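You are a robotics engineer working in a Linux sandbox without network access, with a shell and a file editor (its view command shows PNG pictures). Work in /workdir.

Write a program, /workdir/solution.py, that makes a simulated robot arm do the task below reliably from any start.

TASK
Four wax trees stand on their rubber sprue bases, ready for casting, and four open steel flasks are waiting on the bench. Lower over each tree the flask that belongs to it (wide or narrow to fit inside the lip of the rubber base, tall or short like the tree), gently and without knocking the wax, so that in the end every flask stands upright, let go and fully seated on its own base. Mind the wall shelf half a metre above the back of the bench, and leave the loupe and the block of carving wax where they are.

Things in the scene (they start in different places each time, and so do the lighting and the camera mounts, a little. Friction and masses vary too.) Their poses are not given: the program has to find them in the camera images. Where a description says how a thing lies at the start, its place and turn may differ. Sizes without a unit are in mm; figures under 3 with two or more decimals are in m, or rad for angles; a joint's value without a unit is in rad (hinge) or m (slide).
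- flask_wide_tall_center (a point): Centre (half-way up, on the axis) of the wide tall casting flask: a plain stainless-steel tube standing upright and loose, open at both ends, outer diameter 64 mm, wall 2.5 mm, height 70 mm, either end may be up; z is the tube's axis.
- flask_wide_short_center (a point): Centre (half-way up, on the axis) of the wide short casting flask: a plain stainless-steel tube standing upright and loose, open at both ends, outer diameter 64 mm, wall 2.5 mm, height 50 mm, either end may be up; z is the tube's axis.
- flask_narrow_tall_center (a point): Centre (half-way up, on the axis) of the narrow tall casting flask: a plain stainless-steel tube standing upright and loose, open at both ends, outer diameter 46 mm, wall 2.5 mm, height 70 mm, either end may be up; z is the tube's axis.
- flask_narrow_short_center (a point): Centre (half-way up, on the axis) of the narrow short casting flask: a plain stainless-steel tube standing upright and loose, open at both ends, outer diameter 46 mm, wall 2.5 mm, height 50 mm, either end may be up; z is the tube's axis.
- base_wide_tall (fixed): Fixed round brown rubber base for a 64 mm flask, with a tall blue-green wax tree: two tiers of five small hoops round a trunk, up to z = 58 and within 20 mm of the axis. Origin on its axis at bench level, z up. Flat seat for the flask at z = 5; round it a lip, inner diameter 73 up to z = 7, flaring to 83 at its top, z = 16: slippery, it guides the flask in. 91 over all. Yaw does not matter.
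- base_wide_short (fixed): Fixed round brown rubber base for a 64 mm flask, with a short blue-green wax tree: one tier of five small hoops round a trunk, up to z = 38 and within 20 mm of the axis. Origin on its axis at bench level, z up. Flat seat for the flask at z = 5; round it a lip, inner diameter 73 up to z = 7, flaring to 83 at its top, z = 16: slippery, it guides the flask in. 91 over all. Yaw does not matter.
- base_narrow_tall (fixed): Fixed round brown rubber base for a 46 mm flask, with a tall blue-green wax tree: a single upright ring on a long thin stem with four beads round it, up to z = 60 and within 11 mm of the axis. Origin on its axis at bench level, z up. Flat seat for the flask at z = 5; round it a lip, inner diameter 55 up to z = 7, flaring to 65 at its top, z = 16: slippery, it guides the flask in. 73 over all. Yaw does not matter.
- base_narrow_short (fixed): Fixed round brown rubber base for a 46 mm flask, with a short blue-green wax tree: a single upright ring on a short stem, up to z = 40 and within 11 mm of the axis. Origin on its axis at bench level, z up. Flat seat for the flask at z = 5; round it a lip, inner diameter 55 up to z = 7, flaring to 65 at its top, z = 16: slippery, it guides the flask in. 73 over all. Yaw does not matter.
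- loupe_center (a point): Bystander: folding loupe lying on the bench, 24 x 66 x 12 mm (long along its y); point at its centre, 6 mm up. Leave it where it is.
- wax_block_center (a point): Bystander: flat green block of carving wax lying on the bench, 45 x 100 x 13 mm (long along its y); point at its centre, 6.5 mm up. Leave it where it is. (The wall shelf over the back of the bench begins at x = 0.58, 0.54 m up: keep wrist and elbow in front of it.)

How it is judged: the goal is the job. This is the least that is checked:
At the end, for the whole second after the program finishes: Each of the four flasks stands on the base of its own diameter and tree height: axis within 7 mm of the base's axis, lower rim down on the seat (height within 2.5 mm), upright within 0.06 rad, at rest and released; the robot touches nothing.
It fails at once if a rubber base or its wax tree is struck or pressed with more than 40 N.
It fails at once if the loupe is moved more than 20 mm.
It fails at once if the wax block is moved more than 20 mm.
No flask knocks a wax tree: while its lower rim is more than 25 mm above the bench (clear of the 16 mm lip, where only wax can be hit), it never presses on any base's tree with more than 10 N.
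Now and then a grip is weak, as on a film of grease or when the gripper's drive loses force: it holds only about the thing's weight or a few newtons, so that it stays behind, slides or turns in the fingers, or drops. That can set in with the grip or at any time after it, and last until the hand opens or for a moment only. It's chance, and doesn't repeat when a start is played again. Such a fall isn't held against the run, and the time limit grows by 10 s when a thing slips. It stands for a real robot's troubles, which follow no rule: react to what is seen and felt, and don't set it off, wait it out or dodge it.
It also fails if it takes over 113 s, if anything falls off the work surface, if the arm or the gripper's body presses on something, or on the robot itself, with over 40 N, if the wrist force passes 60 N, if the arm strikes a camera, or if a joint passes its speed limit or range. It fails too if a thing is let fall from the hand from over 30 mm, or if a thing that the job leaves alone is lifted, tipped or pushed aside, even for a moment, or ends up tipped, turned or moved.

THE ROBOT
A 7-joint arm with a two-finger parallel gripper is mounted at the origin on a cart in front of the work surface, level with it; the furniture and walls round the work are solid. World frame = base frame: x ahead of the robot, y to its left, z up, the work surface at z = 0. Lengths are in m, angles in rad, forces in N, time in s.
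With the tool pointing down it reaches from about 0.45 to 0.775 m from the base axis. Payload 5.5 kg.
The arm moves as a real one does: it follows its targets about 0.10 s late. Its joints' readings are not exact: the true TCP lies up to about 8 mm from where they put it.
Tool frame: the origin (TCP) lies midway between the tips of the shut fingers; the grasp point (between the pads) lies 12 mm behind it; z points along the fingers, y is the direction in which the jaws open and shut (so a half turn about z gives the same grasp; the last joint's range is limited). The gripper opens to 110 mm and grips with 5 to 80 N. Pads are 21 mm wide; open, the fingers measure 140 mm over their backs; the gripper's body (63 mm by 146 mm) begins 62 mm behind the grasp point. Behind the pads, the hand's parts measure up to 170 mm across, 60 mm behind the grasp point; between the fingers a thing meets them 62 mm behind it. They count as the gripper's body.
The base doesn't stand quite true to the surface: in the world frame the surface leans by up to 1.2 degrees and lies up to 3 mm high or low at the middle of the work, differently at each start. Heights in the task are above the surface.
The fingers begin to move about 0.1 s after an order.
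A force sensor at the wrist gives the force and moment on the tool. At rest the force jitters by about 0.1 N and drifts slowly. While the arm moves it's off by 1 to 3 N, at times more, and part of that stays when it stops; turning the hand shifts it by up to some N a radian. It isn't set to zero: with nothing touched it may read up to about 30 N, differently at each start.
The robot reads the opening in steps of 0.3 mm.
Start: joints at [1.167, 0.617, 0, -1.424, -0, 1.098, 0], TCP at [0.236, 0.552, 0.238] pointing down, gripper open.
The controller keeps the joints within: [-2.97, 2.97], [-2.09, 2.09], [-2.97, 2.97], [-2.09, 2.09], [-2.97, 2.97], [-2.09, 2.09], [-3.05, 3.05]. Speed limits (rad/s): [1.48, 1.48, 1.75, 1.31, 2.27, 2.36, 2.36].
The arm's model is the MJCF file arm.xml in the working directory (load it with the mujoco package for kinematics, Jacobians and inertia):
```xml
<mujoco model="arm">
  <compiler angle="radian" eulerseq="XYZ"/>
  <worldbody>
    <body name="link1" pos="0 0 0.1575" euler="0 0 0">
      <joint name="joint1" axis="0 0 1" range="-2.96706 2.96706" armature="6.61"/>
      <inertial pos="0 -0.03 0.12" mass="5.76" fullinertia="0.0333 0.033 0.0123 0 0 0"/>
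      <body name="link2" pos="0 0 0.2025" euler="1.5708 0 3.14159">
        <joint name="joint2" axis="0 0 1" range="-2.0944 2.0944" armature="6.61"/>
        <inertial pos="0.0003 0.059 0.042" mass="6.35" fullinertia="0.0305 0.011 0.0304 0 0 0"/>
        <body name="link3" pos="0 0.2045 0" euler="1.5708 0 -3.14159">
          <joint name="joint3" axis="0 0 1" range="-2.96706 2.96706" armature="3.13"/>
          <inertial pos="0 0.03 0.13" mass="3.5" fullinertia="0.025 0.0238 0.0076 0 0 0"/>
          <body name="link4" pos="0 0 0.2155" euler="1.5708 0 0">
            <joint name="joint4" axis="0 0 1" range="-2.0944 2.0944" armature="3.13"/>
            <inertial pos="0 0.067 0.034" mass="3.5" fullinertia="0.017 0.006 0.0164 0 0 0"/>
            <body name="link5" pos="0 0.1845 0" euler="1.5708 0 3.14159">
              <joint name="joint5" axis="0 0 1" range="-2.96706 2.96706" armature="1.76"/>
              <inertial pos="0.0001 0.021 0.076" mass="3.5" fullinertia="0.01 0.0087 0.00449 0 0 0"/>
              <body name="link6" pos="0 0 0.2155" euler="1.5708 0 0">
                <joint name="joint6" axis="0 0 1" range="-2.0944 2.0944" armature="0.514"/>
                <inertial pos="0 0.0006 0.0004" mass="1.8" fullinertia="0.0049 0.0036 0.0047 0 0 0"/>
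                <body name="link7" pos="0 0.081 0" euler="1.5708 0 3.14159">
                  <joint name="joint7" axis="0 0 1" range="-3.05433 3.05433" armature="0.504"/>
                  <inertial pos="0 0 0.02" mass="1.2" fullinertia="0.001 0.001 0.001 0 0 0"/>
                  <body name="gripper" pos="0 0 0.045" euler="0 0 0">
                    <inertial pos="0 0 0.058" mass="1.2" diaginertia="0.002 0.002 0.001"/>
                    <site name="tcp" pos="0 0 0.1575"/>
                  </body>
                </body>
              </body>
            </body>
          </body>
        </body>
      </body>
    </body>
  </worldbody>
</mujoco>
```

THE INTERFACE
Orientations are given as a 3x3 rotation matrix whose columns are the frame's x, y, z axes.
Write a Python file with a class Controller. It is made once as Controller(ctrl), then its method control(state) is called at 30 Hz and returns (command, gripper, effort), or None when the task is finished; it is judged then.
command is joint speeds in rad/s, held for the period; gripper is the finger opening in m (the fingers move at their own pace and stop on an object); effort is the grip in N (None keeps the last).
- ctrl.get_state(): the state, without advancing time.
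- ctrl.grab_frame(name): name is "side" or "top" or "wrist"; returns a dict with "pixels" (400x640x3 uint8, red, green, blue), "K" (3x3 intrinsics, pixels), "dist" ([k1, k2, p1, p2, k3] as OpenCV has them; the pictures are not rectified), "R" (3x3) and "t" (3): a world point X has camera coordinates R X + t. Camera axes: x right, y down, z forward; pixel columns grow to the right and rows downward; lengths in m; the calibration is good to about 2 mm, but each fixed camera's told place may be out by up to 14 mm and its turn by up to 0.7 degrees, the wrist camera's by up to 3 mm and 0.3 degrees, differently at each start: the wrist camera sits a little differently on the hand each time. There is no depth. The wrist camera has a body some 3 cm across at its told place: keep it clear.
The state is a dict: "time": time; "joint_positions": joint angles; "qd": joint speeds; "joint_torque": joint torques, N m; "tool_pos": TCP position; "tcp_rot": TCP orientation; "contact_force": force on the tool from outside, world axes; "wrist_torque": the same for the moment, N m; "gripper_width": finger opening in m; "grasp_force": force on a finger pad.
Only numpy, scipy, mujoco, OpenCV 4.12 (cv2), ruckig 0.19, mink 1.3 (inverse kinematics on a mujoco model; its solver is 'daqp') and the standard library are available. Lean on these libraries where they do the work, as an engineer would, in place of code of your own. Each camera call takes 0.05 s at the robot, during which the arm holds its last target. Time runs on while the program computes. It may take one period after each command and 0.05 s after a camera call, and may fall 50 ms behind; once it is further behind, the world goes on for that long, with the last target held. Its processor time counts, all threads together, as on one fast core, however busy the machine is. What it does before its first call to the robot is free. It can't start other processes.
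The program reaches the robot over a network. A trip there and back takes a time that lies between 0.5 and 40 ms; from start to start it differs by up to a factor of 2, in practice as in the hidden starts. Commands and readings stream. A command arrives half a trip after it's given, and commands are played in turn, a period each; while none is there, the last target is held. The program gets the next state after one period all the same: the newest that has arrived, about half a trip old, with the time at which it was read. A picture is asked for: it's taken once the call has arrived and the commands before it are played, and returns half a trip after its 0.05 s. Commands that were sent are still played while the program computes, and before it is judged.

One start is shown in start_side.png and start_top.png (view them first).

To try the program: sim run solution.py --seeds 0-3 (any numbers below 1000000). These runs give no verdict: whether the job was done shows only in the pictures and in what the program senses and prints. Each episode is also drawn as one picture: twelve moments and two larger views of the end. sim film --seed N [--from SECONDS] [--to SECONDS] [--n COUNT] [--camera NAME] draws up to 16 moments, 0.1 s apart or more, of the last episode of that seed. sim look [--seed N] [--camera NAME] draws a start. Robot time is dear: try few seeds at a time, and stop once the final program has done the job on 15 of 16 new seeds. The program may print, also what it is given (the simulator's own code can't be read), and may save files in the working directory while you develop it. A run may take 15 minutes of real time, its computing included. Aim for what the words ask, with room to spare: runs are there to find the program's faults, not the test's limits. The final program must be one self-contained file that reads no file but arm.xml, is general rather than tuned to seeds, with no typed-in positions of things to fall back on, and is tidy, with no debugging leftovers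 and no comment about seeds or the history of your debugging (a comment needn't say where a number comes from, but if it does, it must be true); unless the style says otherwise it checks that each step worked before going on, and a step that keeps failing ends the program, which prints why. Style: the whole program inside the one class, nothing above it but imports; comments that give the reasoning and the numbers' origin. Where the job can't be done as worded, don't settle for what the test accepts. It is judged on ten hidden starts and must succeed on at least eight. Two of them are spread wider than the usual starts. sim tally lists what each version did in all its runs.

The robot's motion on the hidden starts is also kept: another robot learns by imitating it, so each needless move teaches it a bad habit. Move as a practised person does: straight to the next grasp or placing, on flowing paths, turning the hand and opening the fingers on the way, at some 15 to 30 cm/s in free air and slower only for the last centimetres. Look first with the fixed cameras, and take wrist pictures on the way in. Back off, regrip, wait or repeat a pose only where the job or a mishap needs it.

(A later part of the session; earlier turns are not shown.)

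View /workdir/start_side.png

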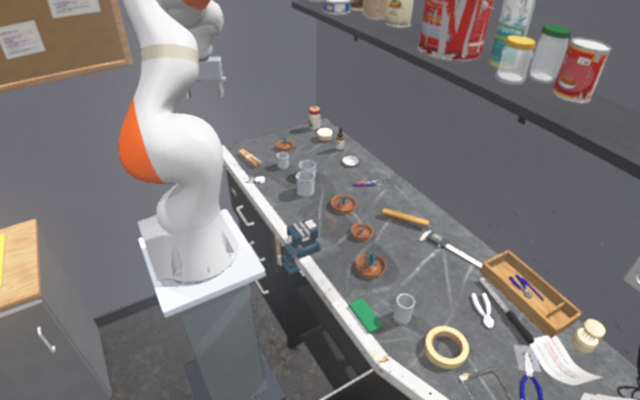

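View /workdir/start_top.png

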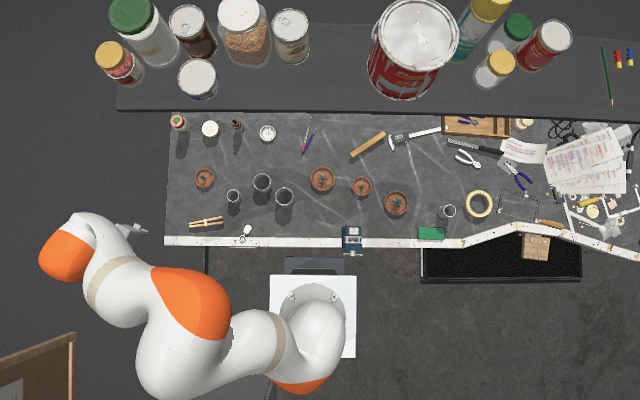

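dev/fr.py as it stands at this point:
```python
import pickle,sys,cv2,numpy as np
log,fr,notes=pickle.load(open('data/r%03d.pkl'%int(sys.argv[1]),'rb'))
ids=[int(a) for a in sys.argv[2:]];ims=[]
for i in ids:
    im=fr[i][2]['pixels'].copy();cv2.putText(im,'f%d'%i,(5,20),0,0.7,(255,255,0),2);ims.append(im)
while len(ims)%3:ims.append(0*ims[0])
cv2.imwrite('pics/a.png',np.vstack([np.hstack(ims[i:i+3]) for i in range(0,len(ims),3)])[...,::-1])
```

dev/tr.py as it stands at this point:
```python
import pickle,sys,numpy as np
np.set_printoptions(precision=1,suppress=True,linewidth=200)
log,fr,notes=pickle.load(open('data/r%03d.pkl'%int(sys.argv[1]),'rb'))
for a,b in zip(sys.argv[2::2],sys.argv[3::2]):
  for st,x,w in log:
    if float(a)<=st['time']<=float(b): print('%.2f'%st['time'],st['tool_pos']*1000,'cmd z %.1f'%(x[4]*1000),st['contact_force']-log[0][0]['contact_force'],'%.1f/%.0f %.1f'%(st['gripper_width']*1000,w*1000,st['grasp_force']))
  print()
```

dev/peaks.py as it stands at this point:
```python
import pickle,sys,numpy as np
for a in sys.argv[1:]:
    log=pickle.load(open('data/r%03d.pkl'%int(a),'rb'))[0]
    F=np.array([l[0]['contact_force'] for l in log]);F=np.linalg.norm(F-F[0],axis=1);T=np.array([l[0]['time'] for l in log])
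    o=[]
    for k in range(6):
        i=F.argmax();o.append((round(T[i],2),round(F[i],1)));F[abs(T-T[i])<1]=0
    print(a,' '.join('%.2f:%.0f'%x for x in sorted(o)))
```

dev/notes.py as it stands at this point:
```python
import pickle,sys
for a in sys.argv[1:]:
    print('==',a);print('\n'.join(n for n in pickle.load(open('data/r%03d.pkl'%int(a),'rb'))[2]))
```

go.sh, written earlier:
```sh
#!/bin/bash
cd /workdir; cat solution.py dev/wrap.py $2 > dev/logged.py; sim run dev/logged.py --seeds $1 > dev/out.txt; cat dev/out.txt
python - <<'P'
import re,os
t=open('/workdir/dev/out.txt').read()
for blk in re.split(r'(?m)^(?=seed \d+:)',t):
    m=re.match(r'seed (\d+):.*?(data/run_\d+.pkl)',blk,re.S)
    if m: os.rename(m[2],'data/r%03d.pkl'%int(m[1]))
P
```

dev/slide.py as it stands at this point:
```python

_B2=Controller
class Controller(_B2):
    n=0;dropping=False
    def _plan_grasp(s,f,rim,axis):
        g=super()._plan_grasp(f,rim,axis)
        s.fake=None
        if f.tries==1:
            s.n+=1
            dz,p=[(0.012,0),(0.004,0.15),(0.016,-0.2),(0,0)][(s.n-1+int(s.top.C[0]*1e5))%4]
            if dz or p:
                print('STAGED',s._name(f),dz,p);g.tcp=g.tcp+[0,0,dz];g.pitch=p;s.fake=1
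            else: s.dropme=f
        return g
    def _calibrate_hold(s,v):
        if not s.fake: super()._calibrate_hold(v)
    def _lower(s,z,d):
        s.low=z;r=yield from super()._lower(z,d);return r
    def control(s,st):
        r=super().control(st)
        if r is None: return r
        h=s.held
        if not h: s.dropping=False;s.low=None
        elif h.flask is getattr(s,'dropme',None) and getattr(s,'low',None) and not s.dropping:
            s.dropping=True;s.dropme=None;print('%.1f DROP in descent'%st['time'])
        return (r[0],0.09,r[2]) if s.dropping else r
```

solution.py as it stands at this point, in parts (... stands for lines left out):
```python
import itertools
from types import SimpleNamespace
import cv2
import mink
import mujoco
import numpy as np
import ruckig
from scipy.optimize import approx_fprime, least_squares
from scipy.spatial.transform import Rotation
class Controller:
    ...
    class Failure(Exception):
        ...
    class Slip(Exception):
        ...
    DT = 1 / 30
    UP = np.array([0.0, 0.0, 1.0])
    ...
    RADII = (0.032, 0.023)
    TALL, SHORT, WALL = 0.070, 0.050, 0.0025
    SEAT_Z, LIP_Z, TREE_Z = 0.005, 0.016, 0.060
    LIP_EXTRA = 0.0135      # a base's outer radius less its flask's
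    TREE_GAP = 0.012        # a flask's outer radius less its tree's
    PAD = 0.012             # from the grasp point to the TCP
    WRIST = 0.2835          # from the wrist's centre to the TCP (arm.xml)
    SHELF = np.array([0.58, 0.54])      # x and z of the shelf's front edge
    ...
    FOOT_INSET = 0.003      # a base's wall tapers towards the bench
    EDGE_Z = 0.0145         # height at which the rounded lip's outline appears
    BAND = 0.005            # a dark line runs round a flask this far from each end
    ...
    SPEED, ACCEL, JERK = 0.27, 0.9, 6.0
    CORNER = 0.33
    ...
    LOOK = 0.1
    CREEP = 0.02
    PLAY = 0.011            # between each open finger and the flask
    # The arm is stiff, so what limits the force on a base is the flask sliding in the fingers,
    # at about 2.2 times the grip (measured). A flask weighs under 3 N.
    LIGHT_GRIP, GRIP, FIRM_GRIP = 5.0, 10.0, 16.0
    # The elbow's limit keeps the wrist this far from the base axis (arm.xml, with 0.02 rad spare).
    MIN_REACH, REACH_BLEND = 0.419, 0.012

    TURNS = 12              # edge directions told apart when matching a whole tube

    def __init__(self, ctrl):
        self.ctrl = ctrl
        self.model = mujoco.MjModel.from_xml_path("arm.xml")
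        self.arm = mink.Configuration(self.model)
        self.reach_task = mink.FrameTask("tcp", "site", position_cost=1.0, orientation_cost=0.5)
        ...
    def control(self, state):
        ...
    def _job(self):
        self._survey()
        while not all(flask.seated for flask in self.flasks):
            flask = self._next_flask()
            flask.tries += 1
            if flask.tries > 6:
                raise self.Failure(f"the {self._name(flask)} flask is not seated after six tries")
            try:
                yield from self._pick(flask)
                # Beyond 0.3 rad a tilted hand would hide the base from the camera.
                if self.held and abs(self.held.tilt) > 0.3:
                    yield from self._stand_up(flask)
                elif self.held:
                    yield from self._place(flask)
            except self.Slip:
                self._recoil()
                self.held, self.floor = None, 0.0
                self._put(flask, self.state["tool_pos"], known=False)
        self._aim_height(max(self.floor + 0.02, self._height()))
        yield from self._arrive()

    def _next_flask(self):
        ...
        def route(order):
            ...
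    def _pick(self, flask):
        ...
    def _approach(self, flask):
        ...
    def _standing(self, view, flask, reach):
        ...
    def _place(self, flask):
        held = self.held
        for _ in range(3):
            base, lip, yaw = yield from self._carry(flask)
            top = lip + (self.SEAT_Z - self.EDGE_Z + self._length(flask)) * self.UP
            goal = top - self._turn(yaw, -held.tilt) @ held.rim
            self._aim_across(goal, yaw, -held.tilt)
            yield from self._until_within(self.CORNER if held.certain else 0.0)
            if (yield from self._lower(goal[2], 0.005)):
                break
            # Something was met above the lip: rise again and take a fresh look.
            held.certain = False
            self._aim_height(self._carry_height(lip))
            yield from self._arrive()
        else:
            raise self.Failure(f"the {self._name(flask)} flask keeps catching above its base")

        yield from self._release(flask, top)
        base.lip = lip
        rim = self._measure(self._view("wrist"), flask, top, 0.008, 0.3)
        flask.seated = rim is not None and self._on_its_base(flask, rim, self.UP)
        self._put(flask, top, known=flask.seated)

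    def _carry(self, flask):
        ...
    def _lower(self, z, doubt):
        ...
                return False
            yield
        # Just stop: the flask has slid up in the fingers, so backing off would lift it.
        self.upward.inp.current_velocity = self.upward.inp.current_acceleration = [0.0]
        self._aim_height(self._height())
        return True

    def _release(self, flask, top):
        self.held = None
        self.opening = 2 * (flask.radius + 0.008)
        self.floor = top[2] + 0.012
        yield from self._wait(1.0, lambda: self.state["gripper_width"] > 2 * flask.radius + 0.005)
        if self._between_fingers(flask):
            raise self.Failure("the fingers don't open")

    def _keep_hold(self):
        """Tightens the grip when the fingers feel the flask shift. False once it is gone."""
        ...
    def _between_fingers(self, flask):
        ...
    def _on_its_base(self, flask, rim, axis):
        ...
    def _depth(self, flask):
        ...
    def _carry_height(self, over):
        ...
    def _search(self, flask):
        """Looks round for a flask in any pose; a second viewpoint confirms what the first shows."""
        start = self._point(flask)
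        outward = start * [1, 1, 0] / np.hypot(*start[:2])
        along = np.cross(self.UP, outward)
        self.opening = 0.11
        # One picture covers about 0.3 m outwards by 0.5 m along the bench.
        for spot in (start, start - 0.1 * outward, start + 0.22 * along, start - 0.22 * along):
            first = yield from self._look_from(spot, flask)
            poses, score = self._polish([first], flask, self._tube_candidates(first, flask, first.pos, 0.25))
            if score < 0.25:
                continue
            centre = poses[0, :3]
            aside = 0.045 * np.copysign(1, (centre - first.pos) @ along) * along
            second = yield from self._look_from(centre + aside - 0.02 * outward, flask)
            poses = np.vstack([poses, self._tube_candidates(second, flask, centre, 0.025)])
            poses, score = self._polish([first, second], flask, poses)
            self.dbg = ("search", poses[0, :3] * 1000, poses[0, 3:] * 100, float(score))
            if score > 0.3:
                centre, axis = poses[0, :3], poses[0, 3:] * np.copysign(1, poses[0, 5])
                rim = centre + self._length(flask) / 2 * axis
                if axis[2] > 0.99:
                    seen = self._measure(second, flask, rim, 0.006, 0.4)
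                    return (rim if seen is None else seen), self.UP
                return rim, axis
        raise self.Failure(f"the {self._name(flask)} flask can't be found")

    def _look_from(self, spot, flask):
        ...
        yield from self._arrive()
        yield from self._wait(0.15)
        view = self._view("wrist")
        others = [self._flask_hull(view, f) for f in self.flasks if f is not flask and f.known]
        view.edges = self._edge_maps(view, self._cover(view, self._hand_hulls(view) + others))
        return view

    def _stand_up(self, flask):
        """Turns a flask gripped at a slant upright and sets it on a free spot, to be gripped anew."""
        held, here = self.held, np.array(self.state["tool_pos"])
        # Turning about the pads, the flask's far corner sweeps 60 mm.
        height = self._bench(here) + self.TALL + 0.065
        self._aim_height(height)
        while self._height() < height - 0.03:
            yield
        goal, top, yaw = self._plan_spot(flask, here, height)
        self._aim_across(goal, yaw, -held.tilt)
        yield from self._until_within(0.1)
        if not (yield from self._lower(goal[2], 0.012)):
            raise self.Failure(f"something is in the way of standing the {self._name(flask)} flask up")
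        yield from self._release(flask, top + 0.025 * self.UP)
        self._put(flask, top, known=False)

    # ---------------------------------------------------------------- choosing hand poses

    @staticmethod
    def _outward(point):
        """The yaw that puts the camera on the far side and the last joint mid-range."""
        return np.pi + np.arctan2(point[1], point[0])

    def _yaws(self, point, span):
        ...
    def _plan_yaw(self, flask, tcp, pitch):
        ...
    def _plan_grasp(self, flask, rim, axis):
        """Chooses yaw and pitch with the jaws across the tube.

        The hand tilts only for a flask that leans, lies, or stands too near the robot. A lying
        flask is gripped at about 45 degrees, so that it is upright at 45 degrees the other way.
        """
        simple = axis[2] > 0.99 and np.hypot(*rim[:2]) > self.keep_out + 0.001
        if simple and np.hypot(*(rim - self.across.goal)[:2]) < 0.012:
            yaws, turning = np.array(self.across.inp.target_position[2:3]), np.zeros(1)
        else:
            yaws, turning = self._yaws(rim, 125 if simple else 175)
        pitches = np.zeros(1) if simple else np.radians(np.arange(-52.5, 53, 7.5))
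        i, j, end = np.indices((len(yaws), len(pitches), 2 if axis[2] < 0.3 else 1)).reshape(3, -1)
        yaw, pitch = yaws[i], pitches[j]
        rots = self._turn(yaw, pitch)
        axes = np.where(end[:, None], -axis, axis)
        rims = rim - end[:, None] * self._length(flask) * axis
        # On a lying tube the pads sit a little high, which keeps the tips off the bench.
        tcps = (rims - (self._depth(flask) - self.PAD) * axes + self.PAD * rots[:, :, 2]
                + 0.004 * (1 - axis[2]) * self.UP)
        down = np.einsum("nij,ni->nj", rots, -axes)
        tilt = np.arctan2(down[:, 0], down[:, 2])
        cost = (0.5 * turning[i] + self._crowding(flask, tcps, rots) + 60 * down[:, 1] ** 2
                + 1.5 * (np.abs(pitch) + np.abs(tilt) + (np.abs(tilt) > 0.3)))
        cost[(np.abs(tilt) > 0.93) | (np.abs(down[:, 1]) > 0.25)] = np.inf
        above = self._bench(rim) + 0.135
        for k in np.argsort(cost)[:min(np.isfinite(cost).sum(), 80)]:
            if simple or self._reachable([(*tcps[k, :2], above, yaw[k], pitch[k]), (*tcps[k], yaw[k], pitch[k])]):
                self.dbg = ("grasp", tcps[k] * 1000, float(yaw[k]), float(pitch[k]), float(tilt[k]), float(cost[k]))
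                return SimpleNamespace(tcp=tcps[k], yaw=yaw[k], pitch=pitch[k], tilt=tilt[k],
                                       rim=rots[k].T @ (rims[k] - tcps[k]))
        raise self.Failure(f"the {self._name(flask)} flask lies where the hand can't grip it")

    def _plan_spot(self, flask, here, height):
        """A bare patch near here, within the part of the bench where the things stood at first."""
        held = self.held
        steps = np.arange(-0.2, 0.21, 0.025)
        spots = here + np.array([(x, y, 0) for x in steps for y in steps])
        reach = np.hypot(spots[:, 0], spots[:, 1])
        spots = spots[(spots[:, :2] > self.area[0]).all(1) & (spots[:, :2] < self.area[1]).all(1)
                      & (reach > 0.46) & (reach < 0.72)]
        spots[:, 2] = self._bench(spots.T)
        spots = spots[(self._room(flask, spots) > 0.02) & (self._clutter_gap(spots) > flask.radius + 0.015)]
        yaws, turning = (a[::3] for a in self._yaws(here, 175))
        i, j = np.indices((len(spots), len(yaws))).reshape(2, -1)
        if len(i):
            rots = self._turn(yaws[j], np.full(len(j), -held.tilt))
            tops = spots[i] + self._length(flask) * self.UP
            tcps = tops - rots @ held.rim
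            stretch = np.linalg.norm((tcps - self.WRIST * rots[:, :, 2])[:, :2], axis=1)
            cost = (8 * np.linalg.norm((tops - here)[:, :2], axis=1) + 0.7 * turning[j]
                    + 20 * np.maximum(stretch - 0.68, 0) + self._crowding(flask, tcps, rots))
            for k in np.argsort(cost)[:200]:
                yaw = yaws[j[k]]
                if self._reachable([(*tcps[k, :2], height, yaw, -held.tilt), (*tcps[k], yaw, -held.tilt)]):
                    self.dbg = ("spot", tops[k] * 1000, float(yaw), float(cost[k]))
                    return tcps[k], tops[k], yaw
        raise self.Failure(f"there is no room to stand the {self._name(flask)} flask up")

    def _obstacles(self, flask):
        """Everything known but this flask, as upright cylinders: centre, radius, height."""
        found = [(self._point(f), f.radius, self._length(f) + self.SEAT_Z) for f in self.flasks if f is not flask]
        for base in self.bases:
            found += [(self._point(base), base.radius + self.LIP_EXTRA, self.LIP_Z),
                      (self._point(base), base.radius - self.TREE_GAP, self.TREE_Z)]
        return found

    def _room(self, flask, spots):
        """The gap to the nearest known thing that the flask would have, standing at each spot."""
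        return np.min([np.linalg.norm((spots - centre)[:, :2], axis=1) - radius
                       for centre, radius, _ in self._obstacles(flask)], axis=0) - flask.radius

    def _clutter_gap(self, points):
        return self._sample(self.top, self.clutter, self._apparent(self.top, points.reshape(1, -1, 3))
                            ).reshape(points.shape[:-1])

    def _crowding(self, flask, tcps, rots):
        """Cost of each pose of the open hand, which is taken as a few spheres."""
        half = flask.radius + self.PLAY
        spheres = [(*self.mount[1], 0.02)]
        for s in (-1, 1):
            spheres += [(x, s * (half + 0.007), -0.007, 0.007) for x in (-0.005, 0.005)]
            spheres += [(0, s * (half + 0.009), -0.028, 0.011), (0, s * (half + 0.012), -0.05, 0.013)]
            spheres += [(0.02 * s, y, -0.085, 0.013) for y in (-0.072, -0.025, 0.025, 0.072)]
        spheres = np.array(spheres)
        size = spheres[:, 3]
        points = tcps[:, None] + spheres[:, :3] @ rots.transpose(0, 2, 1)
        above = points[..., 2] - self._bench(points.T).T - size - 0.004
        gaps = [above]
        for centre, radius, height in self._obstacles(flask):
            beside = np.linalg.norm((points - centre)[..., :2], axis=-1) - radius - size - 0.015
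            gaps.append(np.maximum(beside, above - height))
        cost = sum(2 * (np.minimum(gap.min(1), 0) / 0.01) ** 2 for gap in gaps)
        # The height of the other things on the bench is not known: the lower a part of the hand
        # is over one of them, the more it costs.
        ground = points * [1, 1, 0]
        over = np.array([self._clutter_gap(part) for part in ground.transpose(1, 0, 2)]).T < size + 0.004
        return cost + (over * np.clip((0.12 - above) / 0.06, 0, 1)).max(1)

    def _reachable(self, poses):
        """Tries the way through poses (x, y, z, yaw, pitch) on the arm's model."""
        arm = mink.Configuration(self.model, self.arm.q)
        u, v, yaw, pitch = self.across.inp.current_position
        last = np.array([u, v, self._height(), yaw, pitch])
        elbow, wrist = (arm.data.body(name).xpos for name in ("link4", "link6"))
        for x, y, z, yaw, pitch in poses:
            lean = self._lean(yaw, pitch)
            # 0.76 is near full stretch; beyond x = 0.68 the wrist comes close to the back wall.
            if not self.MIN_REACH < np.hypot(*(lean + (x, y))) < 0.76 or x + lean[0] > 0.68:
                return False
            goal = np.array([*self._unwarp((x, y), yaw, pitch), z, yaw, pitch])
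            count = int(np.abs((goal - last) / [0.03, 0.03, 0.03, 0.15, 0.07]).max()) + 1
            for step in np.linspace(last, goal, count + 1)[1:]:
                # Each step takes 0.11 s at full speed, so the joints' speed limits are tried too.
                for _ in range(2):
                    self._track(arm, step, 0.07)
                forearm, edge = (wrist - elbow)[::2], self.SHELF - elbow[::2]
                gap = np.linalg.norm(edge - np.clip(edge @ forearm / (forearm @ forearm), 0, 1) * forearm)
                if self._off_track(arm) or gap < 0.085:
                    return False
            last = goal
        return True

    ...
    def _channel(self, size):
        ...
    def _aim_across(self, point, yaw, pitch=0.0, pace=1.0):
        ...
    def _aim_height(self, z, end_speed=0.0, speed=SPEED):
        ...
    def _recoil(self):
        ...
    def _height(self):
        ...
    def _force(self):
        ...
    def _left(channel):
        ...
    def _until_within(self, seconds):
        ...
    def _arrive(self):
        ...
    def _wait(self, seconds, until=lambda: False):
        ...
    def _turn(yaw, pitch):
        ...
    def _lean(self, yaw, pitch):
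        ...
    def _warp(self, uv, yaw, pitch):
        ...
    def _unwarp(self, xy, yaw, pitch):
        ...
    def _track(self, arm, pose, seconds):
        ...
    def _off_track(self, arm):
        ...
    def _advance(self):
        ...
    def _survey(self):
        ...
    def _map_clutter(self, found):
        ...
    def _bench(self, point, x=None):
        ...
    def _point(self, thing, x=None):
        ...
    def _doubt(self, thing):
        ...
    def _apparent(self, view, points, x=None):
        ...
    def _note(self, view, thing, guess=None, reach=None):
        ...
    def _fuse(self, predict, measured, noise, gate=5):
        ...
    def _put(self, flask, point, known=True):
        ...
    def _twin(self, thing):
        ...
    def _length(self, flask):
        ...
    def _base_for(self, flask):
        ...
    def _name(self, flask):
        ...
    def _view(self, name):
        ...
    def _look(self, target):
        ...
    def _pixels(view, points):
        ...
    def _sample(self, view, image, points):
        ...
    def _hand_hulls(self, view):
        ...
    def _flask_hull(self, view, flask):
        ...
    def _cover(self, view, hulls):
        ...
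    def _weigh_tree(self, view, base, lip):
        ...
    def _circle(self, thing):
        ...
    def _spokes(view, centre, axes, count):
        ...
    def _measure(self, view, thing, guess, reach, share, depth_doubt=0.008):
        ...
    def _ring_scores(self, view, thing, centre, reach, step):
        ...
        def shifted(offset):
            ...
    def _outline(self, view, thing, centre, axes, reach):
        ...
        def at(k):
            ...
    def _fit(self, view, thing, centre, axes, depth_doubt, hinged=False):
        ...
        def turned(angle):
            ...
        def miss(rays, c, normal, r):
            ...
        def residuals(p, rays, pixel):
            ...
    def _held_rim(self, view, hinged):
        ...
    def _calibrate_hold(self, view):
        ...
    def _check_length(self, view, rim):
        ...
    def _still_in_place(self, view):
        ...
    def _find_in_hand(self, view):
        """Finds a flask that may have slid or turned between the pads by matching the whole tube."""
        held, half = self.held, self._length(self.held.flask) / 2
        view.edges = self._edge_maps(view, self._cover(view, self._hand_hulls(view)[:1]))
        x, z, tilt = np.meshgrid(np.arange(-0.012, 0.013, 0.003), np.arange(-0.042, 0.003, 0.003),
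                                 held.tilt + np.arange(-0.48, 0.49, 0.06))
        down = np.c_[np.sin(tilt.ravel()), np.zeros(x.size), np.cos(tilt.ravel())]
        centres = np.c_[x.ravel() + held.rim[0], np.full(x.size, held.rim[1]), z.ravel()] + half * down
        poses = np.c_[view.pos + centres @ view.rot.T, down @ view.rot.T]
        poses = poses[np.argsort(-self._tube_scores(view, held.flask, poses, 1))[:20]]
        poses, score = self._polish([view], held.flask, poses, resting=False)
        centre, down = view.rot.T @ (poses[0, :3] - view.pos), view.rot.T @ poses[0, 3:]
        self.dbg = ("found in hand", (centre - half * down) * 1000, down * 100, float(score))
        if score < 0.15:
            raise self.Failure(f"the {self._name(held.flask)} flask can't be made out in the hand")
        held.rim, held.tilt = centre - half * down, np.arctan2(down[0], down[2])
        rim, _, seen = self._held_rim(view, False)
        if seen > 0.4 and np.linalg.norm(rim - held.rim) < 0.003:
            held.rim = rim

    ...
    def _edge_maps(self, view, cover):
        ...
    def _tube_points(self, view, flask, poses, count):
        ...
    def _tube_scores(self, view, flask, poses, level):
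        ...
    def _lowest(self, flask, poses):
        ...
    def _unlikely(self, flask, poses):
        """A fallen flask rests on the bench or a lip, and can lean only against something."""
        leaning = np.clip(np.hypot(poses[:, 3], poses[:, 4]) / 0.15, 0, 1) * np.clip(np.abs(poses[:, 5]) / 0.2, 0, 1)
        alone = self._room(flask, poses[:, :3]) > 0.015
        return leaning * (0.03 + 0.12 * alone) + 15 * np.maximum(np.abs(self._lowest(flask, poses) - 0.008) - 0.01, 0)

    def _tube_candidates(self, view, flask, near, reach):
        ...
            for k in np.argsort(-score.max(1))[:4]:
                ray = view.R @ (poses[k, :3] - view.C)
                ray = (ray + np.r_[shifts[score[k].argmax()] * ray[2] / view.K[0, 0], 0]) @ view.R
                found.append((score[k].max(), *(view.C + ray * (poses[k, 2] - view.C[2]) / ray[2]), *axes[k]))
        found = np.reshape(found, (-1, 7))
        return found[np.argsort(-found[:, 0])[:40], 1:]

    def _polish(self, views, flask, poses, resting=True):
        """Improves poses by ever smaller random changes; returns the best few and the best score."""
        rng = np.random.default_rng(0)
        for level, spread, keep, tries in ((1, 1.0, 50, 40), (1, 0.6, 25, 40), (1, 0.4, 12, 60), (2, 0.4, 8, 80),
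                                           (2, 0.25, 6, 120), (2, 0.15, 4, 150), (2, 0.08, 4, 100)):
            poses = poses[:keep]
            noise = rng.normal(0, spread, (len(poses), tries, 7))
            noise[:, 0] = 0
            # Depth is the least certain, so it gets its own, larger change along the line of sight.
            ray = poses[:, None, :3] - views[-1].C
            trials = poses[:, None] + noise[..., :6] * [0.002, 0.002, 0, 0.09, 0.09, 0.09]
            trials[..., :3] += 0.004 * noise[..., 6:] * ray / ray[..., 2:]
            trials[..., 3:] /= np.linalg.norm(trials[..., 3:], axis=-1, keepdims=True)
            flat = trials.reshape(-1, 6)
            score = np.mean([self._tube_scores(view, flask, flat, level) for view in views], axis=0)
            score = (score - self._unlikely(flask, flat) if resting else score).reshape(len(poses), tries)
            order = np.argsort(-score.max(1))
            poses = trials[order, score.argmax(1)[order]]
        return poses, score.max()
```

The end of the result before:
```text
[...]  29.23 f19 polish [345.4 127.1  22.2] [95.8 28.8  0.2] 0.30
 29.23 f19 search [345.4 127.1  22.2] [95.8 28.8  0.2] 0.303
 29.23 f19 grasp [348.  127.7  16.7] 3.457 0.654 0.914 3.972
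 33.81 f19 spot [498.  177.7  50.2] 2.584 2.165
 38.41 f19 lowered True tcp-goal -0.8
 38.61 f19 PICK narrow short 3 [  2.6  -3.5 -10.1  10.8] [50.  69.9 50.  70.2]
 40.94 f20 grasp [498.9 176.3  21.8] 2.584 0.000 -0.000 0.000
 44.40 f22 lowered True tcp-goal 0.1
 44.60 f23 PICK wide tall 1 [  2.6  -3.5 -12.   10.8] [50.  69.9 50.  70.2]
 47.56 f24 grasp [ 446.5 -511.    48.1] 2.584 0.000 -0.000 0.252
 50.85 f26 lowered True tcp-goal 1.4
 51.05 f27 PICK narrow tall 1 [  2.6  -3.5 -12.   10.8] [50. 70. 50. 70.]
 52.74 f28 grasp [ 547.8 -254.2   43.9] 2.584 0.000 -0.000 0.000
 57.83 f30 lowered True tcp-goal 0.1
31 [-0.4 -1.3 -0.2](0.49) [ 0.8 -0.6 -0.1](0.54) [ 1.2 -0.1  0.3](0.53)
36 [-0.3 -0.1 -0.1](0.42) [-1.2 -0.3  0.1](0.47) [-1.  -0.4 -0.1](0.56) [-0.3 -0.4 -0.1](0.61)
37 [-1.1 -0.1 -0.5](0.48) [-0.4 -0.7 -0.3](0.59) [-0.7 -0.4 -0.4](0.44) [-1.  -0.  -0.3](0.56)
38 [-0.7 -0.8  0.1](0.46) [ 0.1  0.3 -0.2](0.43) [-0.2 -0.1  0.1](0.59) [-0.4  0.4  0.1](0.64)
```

```bash
cd /workdir; python dev/fr.py 36 7 8 14; cp pics/a.png pics/b.png; python dev/fr.py 38 17 18 19; python -c "
import cv2,numpy as np
cv2.imwrite('pics/a.png',np.vstack([cv2.imread('pics/b.png'),cv2.imread('pics/a.png')]))"; python dev/tr.py 36 15.7 16.3; python dev/peaks.py 36
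```

View /workdir/pics/a.png

```text
15.72 [586.6 269.6  28.3] cmd z 16.6 [ 0.1  0.7 -0.3] 68.1/68 0.0
15.76 [586.6 269.6  25.6] cmd z 15.7 [-0.3  0.9 -0.6] 68.1/68 0.0
15.79 [586.6 269.6  23.1] cmd z 15.3 [-0.4  1.1 -0.5] 68.1/68 0.0
15.82 [586.7 269.7  20.8] cmd z 15.2 [-0.6  1.3  0.3] 68.1/68 0.4
15.86 [586.8 269.7  19. ] cmd z 15.2 [-2.5  2.3 20.3] 68.1/0 8.4
15.89 [587.3 270.   18.2] cmd z 15.2 [-3.9  5.1 34.1] 67.8/68 13.8
15.93 [587.8 270.4  17.8] cmd z 15.5 [-3.8  6.9 40.8] 67.8/68 16.4
15.96 [588.1 270.6  17.7] cmd z 16.2 [-4.   7.6 43.5] 67.8/68 17.4
15.99 [588.3 270.8  17.6] cmd z 17.5 [-4.1  7.6 44.4] 67.8/68 17.8
16.02 [588.3 270.7  17.5] cmd z 19.8 [ 4.2  0.3 25.5] 65.0/68 10.3
16.06 [588.  270.3  17.2] cmd z 23.0 [-1.9  2.3 20.8] 65.0/68 8.8
16.09 [587.5 270.2  17.1] cmd z 27.3 [-2.6  3.6 15.5] 66.6/68 7.4
16.12 [587.2 270.1  17.7] cmd z 32.5 [1.5 2.9 4.7] 67.2/68 3.1
16.16 [586.8 269.9  18.8] cmd z 38.7 [-0.4  0.4 -2.6] 67.5/68 0.0
16.19 [586.5 269.6  20.9] cmd z 45.7 [-0.4  0.4 -2.6] 67.8/68 0.0
16.23 [586.4 269.5  24.1] cmd z 53.2 [-0.1  0.6 -2.8] 67.8/68 0.0
16.26 [586.4 269.5  28.3] cmd z 61.0 [-0.1  0.9 -3.6] 67.8/68 0.0
16.29 [586.4 269.6  33.5] cmd z 68.8 [ 0.1  1.3 -2.6] 67.8/68 0.0

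36 15.99:45 29.37:12 34.77:12 57.60:10 62.78:10 67.49:11
```

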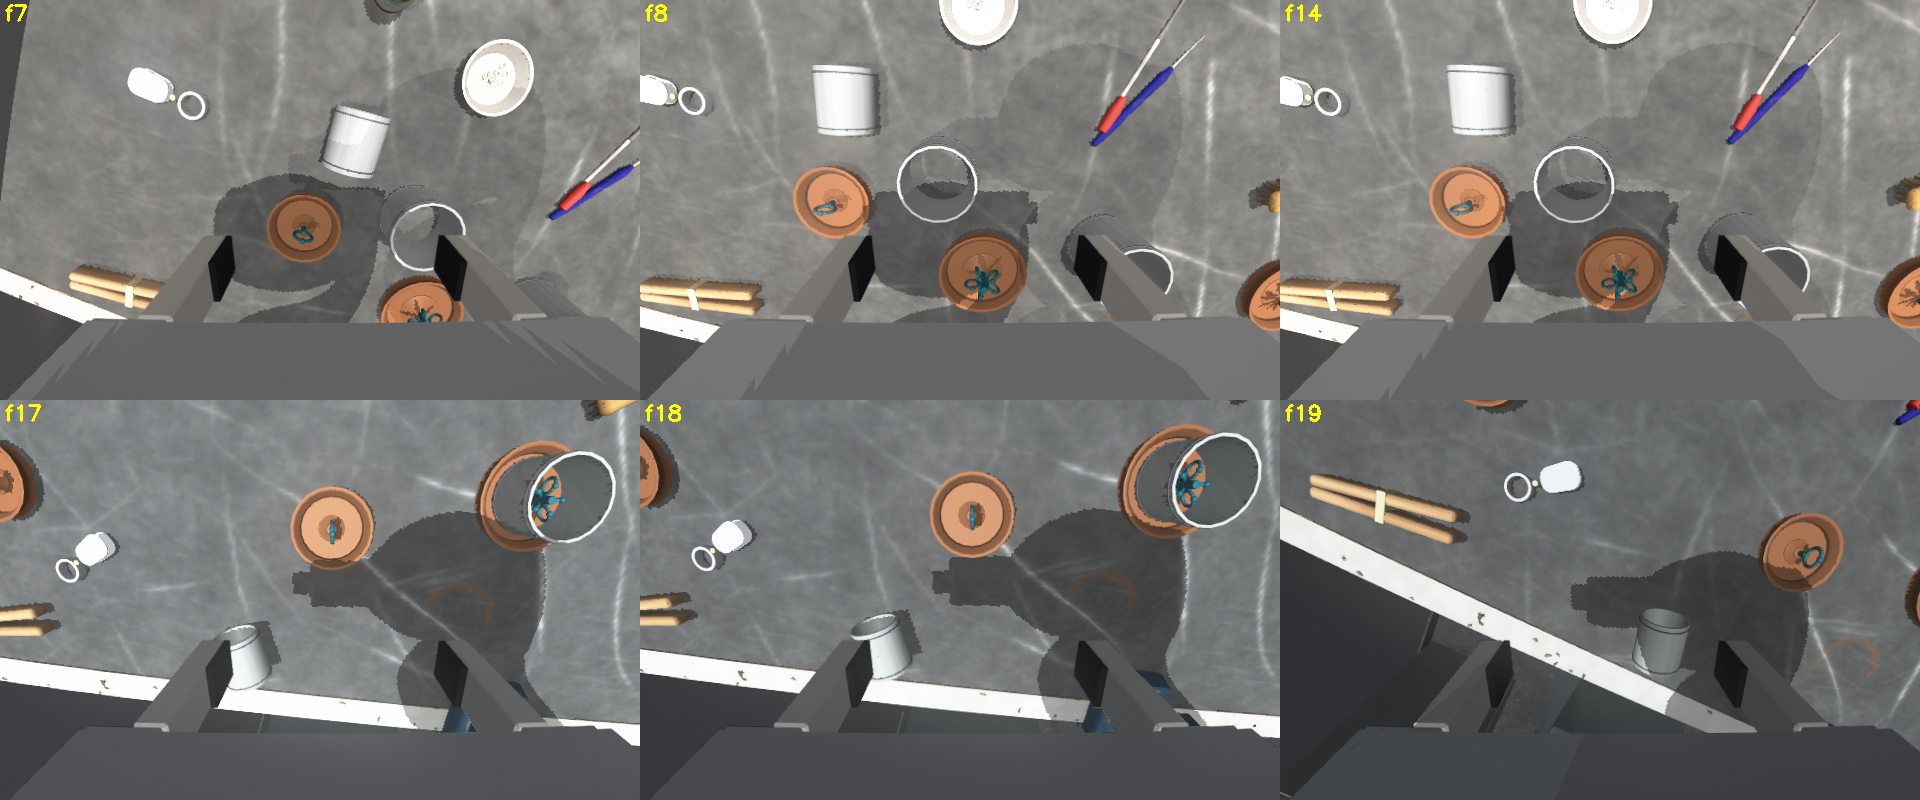

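```bash
cd /workdir; python - <<'E'
s=open('solution.py').read()
def rep(a,b,n=1):
    global s
    assert s.count(a)>=1,a
    s=s.replace(a,b)
# collision model
i=s.index("    def _crowding");j=s.index("    def _reachable")
s=s[:i]+'''    def _crowding(self, flask, tcps, rots):
        """Cost of each pose of the open hand and wrist, taken as spheres; over CLASH they touch."""
        half = flask.radius + self.PLAY
        spheres = [(*self.mount[1], 0.02), (0, 0, -0.17, 0.055), (0, 0, -self.WRIST, 0.085)]
        for s in (-1, 1):
            spheres += [(x, s * (half + 0.007), -0.007, 0.007) for x in (-0.005, 0.005)]
            spheres += [(0, s * (half + 0.009), -0.028, 0.011), (0, s * (half + 0.012), -0.05, 0.013)]
            spheres += [(0.02 * s, y, -0.085, 0.013) for y in (-0.072, -0.025, 0.025, 0.072)]
        spheres = np.array(spheres)
        size = spheres[:, 3]
        points = tcps[:, None] + spheres[:, :3] @ rots.transpose(0, 2, 1)
        above = points[..., 2] - self._bench(points.T).T - size
        cost = self.CLASH * (above.min(1) < 0.002)
        for centre, radius, height in self._obstacles(flask):
            beside = np.linalg.norm((points - centre)[..., :2], axis=-1) - radius - size
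            # Wanted: 15 mm beside a thing or 5 mm over it.
            gap = np.maximum(beside / 0.015, (above - height) / 0.005).min(1)
            cost = cost + 4 * np.clip(1 - gap, 0, 2) ** 2 + self.CLASH * (gap < 0)
        # The height of the other things on the bench is not known: the lower a part of the hand
        # is over one of them, the more it costs.
        over = np.array([self._clutter_gap(part) for part in points.transpose(1, 0, 2) * [1, 1, 0]]).T < size + 0.004
        return cost + (over * np.clip((0.12 - above) / 0.06, 0, 1)).max(1)

'''+s[j:]
rep('''    TURNS = 12 ''','''    CLASH = 50.0            # cost of a hand pose that would touch something; others cost under 20
    TURNS = 12 ''')
rep('''        flask is gripped at about 45 degrees, so that it is upright at 45 degrees the other way.
''','''        flask is gripped at about 45 degrees, so that it is upright at 45 degrees the other way.
        If there is no room for that, it is gripped from above, to be laid down somewhere else.
''')
rep('''                + 1.5 * (np.abs(pitch) + np.abs(tilt) + (np.abs(tilt) > 0.3)))
        cost[(np.abs(tilt) > 0.93) | (np.abs(down[:, 1]) > 0.25)] = np.inf
        above = self._bench(rim) + 0.135
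        for k in np.argsort(cost)[:min(np.isfinite(cost).sum(), 80)]:
''','''                + 1.5 * (np.abs(pitch) + np.abs(tilt) + (np.abs(tilt) > 0.3)) + 7 * (np.abs(tilt) > self.MAX_TILT))
        cost += self.CLASH * ((np.abs(tilt) > 1.75) | (np.abs(down[:, 1]) > 0.25))
        above = self._bench(rim) + 0.135
        # A flask that stands where it started is gripped even if the spheres, which are a little
        # larger than the hand, leave no gap.
        for k in np.argsort(cost)[:1 if simple and flask.tries == 1 else min((cost < self.CLASH).sum(), 150)]:
''')
rep('''    CLASH = 50.0''','''    MAX_TILT = 0.93         # tilted further, the hand can't set a flask down upright
    CLASH = 50.0''')
i=s.index("    def _plan_spot");j=s.index("    def _obstacles")
s=s[:i]+'''    def _plan_spot(self, flask, here, height):
        """Where and how to set a fallen flask down: a bare patch near here, among the start places."""
        held = self.held
        lying = abs(held.tilt) > self.MAX_TILT
        pitch = lying * np.copysign(np.pi / 2, held.tilt) - held.tilt
        middle = held.rim + self._length(flask) / 2 * np.array([np.sin(held.tilt), 0, np.cos(held.tilt)])
        steps = np.arange(-0.2, 0.21, 0.025)
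        spots = here + np.array([(x, y, 0) for x in steps for y in steps])
        reach = np.hypot(spots[:, 0], spots[:, 1])
        spots = spots[(spots[:, :2] > self.area[0]).all(1) & (spots[:, :2] < self.area[1]).all(1)
                      & (reach > 0.46) & (reach < 0.72)]
        spots[:, 2] = self._bench(spots.T)
        room = self._room(flask, spots)
        free = (room > 0.02 + 0.02 * lying) & (self._clutter_gap(spots) > flask.radius + 0.015 + 0.015 * lying)
        yaws, turning = (a[::3] for a in self._yaws(here, 175))
        i, j = (index.ravel() for index in np.meshgrid(np.flatnonzero(free), np.arange(len(yaws))))
        if len(i):
            rots = self._turn(yaws[j], np.full(len(j), pitch))
            tcps = spots[i] + (flask.radius if lying else self._length(flask) / 2) * self.UP - rots @ middle
            stretch = np.linalg.norm((tcps - self.WRIST * rots[:, :, 2])[:, :2], axis=1)
            cost = (8 * np.linalg.norm((spots[i] - here)[:, :2], axis=1) + 0.7 * turning[j]
                    + 20 * np.maximum(stretch - 0.68, 0) + self._crowding(flask, tcps, rots))
            if lying:
                # Lying along the bench with space round it, it can be gripped from either end.
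                cost += 4 * np.cos(yaws[j] - self._outward(here)) ** 2 + 40 * np.maximum(0.09 - room[i], 0)
            for k in np.argsort(cost)[:min((cost < self.CLASH).sum(), 200)]:
                if self._reachable([(*tcps[k, :2], height, yaws[j[k]], pitch), (*tcps[k], yaws[j[k]], pitch)]):
                    return spots[i[k]], tcps[k], yaws[j[k]], pitch
        raise self.Failure(f"there is no room to set the {self._name(flask)} flask down")

'''+s[j:]
i=s.index("    def _stand_up");j=s.index("    # ---------------------------------------------------------------- choosing hand")
s=s[:i]+'''    def _set_aside(self, flask):
        """Sets a flask gripped at a slant on a free spot, upright if it can be, to be gripped anew."""
        here = np.array(self.state["tool_pos"])
        # Turning about the pads, the flask's far corner sweeps 60 mm.
        height = self._bench(here) + self.TALL + 0.065
        self._aim_height(height)
        yield from self._arrive()
        spot, goal, yaw, pitch = self._plan_spot(flask, here, height)
        self._aim_across(goal, yaw, pitch)
        yield from self._until_within(0.1)
        if not (yield from self._lower(goal[2], 0.012)):
            raise self.Failure(f"something is in the way of setting the {self._name(flask)} flask down")
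        yield from self._release(flask, spot[2] + 0.11)
        self._put(flask, spot, known=False)

'''+s[j:]
rep("self._stand_up(flask)","self._set_aside(flask)")
rep('''    def _release(self, flask, top):
        self.held = None
        self.opening = 2 * (flask.radius + 0.008)
        self.floor = top[2] + 0.012
''','''    def _release(self, flask, floor):
        self.held, self.floor = None, floor
        self.opening = 2 * (flask.radius + 0.008)
''')
rep("yield from self._release(flask, top)","yield from self._release(flask, top[2] + 0.012)")
rep("            if score < 0.25:\n                continue","            # Flasks scored 0.3 or more over two views, other things about 0.1.\n            if score < 0.2:\n                continue")
rep("            if score > 0.3:","            if score > 0.24:")
rep('''        """A fallen flask rests on the bench or a lip, and can lean only against something."""''','''        """A fallen flask rests on the bench or a lip, and can lean only against something.

        Far under the shelf it could not be fetched, and the jars and dishes there look alike.
        """''')
rep('''        return leaning * (0.03 + 0.12 * alone) + 15 * np.maximum(np.abs(self._lowest(flask, poses) - 0.008) - 0.01, 0)''','''        afloat = np.maximum(np.abs(self._lowest(flask, poses) - 0.008) - 0.01, 0)
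        return leaning * (0.03 + 0.12 * alone) + 15 * afloat + (poses[:, 0] > self.SHELF[0] + 0.07)''')
rep("np.arange(-0.042, 0.003, 0.003)","np.arange(-0.042, 0.003, 0.003)")
import re
s=''.join(l for l in s.splitlines(True) if 'self.dbg' not in l)
open('solution.py','w').write(s)
w=open('dev/wrap.py').read()
w=w.replace("    def _polish(","""    def _plan_grasp(s,f,rim,axis):
        g=super()._plan_grasp(f,rim,axis);c=s._crowding(f,g.tcp[None],s._turn(g.yaw,g.pitch)[None])[0]
        s.say('grasp',g.tcp*1000,'yaw %.2f pitch %.2f tilt %.2f crowd %.1f'%(g.yaw,g.pitch,g.tilt,c));return g
    def _plan_spot(s,*a):
        r=super()._plan_spot(*a);s.say('spot',r[0]*1000,r[2:]);return r
    def _held_rim(s,*a):
        r=super()._held_rim(*a);s.say('in_hand',r[0]*1000,'%.3f %.2f'%r[1:]);return r
    def _polish(""")
open('dev/wrap.py','w').write(w)
E
dev/go.sh 36,38 dev/lean.py;  python dev/notes.py 36 38 | grep  "==\|polish\|search\|spot\|found\|grasp\|PICK\|lowered"
```

```text
seed 36: ran (17.08 s, 1.72 s of it while the program computed)
  peaks (forces smoothed over 0.04 s; joint_speed as a share of its limit): {'wrist_N': 3.48, 'joint_speed': 0.59}
  printed:
    7.3 DROP narrow short 0.045
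    7.5 retry narrow short
    11.5 search [613.  273.5  21.9] [97.7 21.3  2.1]
    Stopped: there is no room to set the narrow short flask down
    data/run_352649.pkl [0, 0, 0, 0] [0, 0, 0, 2] shelf 89 stalls 0 [43 32  0 61  0 22 26]
seed 38: ran (43.24 s, 2.15 s of it while the program computed)
  peaks (forces smoothed over 0.04 s; joint_speed as a share of its limit): {'wrist_N': 8.54, 'joint_speed': 0.75}
  printed:
    6.1 DROP wide short 0.054
    6.3 retry wide short
    10.6 search [553.7 -43.5  60.6] [11.9 30.9 94.4]
    16.0 in hand [ -3.1   0.4 -26.5] [ -2.6  -0.8 -28.5] 0.196
    20.8 retry narrow short
    23.3 retry narrow short
    data/run_512248.pkl [1, 1, 1, 1] [2, 1, 3, 1] shelf 99 stalls 0 [40 42  0 77 38 23 57]
seed 36 drawn, picture: /workdir/pics/film_51_36.png
seed 38 drawn, picture: /workdir/pics/film_51_38.png
2 run
== 36
  0.00 f2 PICK narrow short 1 [-3.7  3.4  2.3 -3.1] [70.6 49.1 69.2 50.7]
  3.29 f3 grasp [483.7 -86.1  23.4] yaw 3.96 pitch 0.00 tilt 0.00 crowd 0.4
  7.47 f4 PICK narrow short 2 [-6.8  3.4  2.3 -3.1] [71.6 48.  69.7 50. ]
  9.47 f7 polish [588.5 267.8  22.1] [98.  19.8  0. ] 0.54
 11.53 f8 polish [588.6 268.2  21.4] [97.7 21.3  2.1] 0.51
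 11.53 f8 grasp [598.3 270.4  13.5] yaw 3.35 pitch 0.00 tilt 1.55 crowd 0.0
== 38
  0.00 f2 PICK wide short 1 [ 2.6 -3.5 -2.6  9.5] [50.  70.1 50.3 69.6]
  2.51 f4 grasp [425.6 142.9  22.8] yaw 4.31 pitch 0.00 tilt 0.00 crowd 0.0
  6.33 f5 PICK wide short 2 [ 2.6 -3.5 -2.6 10.8] [50.  70.  50.3 69.6]
  8.46 f8 polish [550.2 -50.8  36.4] [12.4 30.  94.6] 0.72
 10.57 f9 polish [550.7 -51.2  37. ] [11.9 30.9 94.4] 0.70
 10.57 f9 grasp [551.3 -49.6  34.8] yaw 4.27 pitch 0.13 tilt 0.21 crowd 0.0
 15.98 f11 polish [ 525.9 -110.8  127.7] [  3.   -1.9 -99.9] 0.49
 17.82 f11 lowered True tcp-goal 0.8
 18.02 f12 PICK narrow short 1 [ 2.6 -3.5 -9.4 10.8] [50.  69.9 50.5 69.3]
 19.28 f13 grasp [ 426.3 -109.    25.3] yaw 3.92 pitch 0.00 tilt 0.00 crowd 0.0
 20.83 f14 PICK narrow short 2 [ 2.6 -3.5 -9.4 10.8] [50.  69.9 50.  70.2]
 21.53 f15 grasp [ 422.7 -103.9   25.6] yaw 3.92 pitch 0.00 tilt 0.00 crowd 0.0
 23.27 f16 PICK narrow short 3 [ 2.6 -3.5 -9.4 10.8] [50.  69.9 50.  70.4]
 23.97 f17 grasp [418.  -95.4  25.6] yaw 3.92 pitch 0.00 tilt 0.00 crowd 0.0
 27.51 f19 lowered True tcp-goal 2.0
 27.71 f20 PICK wide tall 1 [ 2.6 -3.5 -9.4 10.8] [50.  69.9 50.  70.5]
 30.68 f21 grasp [ 448.4 -513.6   49.4] yaw 3.75 pitch 0.00 tilt 0.00 crowd 0.0
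 33.96 f23 lowered True tcp-goal 0.7
 34.16 f24 PICK narrow tall 1 [ 2.6 -3.5 -9.4 10.8] [50.  70.  50.  70.5]
 35.85 f25 grasp [ 548.2 -256.7   43.7] yaw 3.31 pitch 0.00 tilt 0.00 crowd 0.0
 40.88 f27 lowered True tcp-goal 1.5
```

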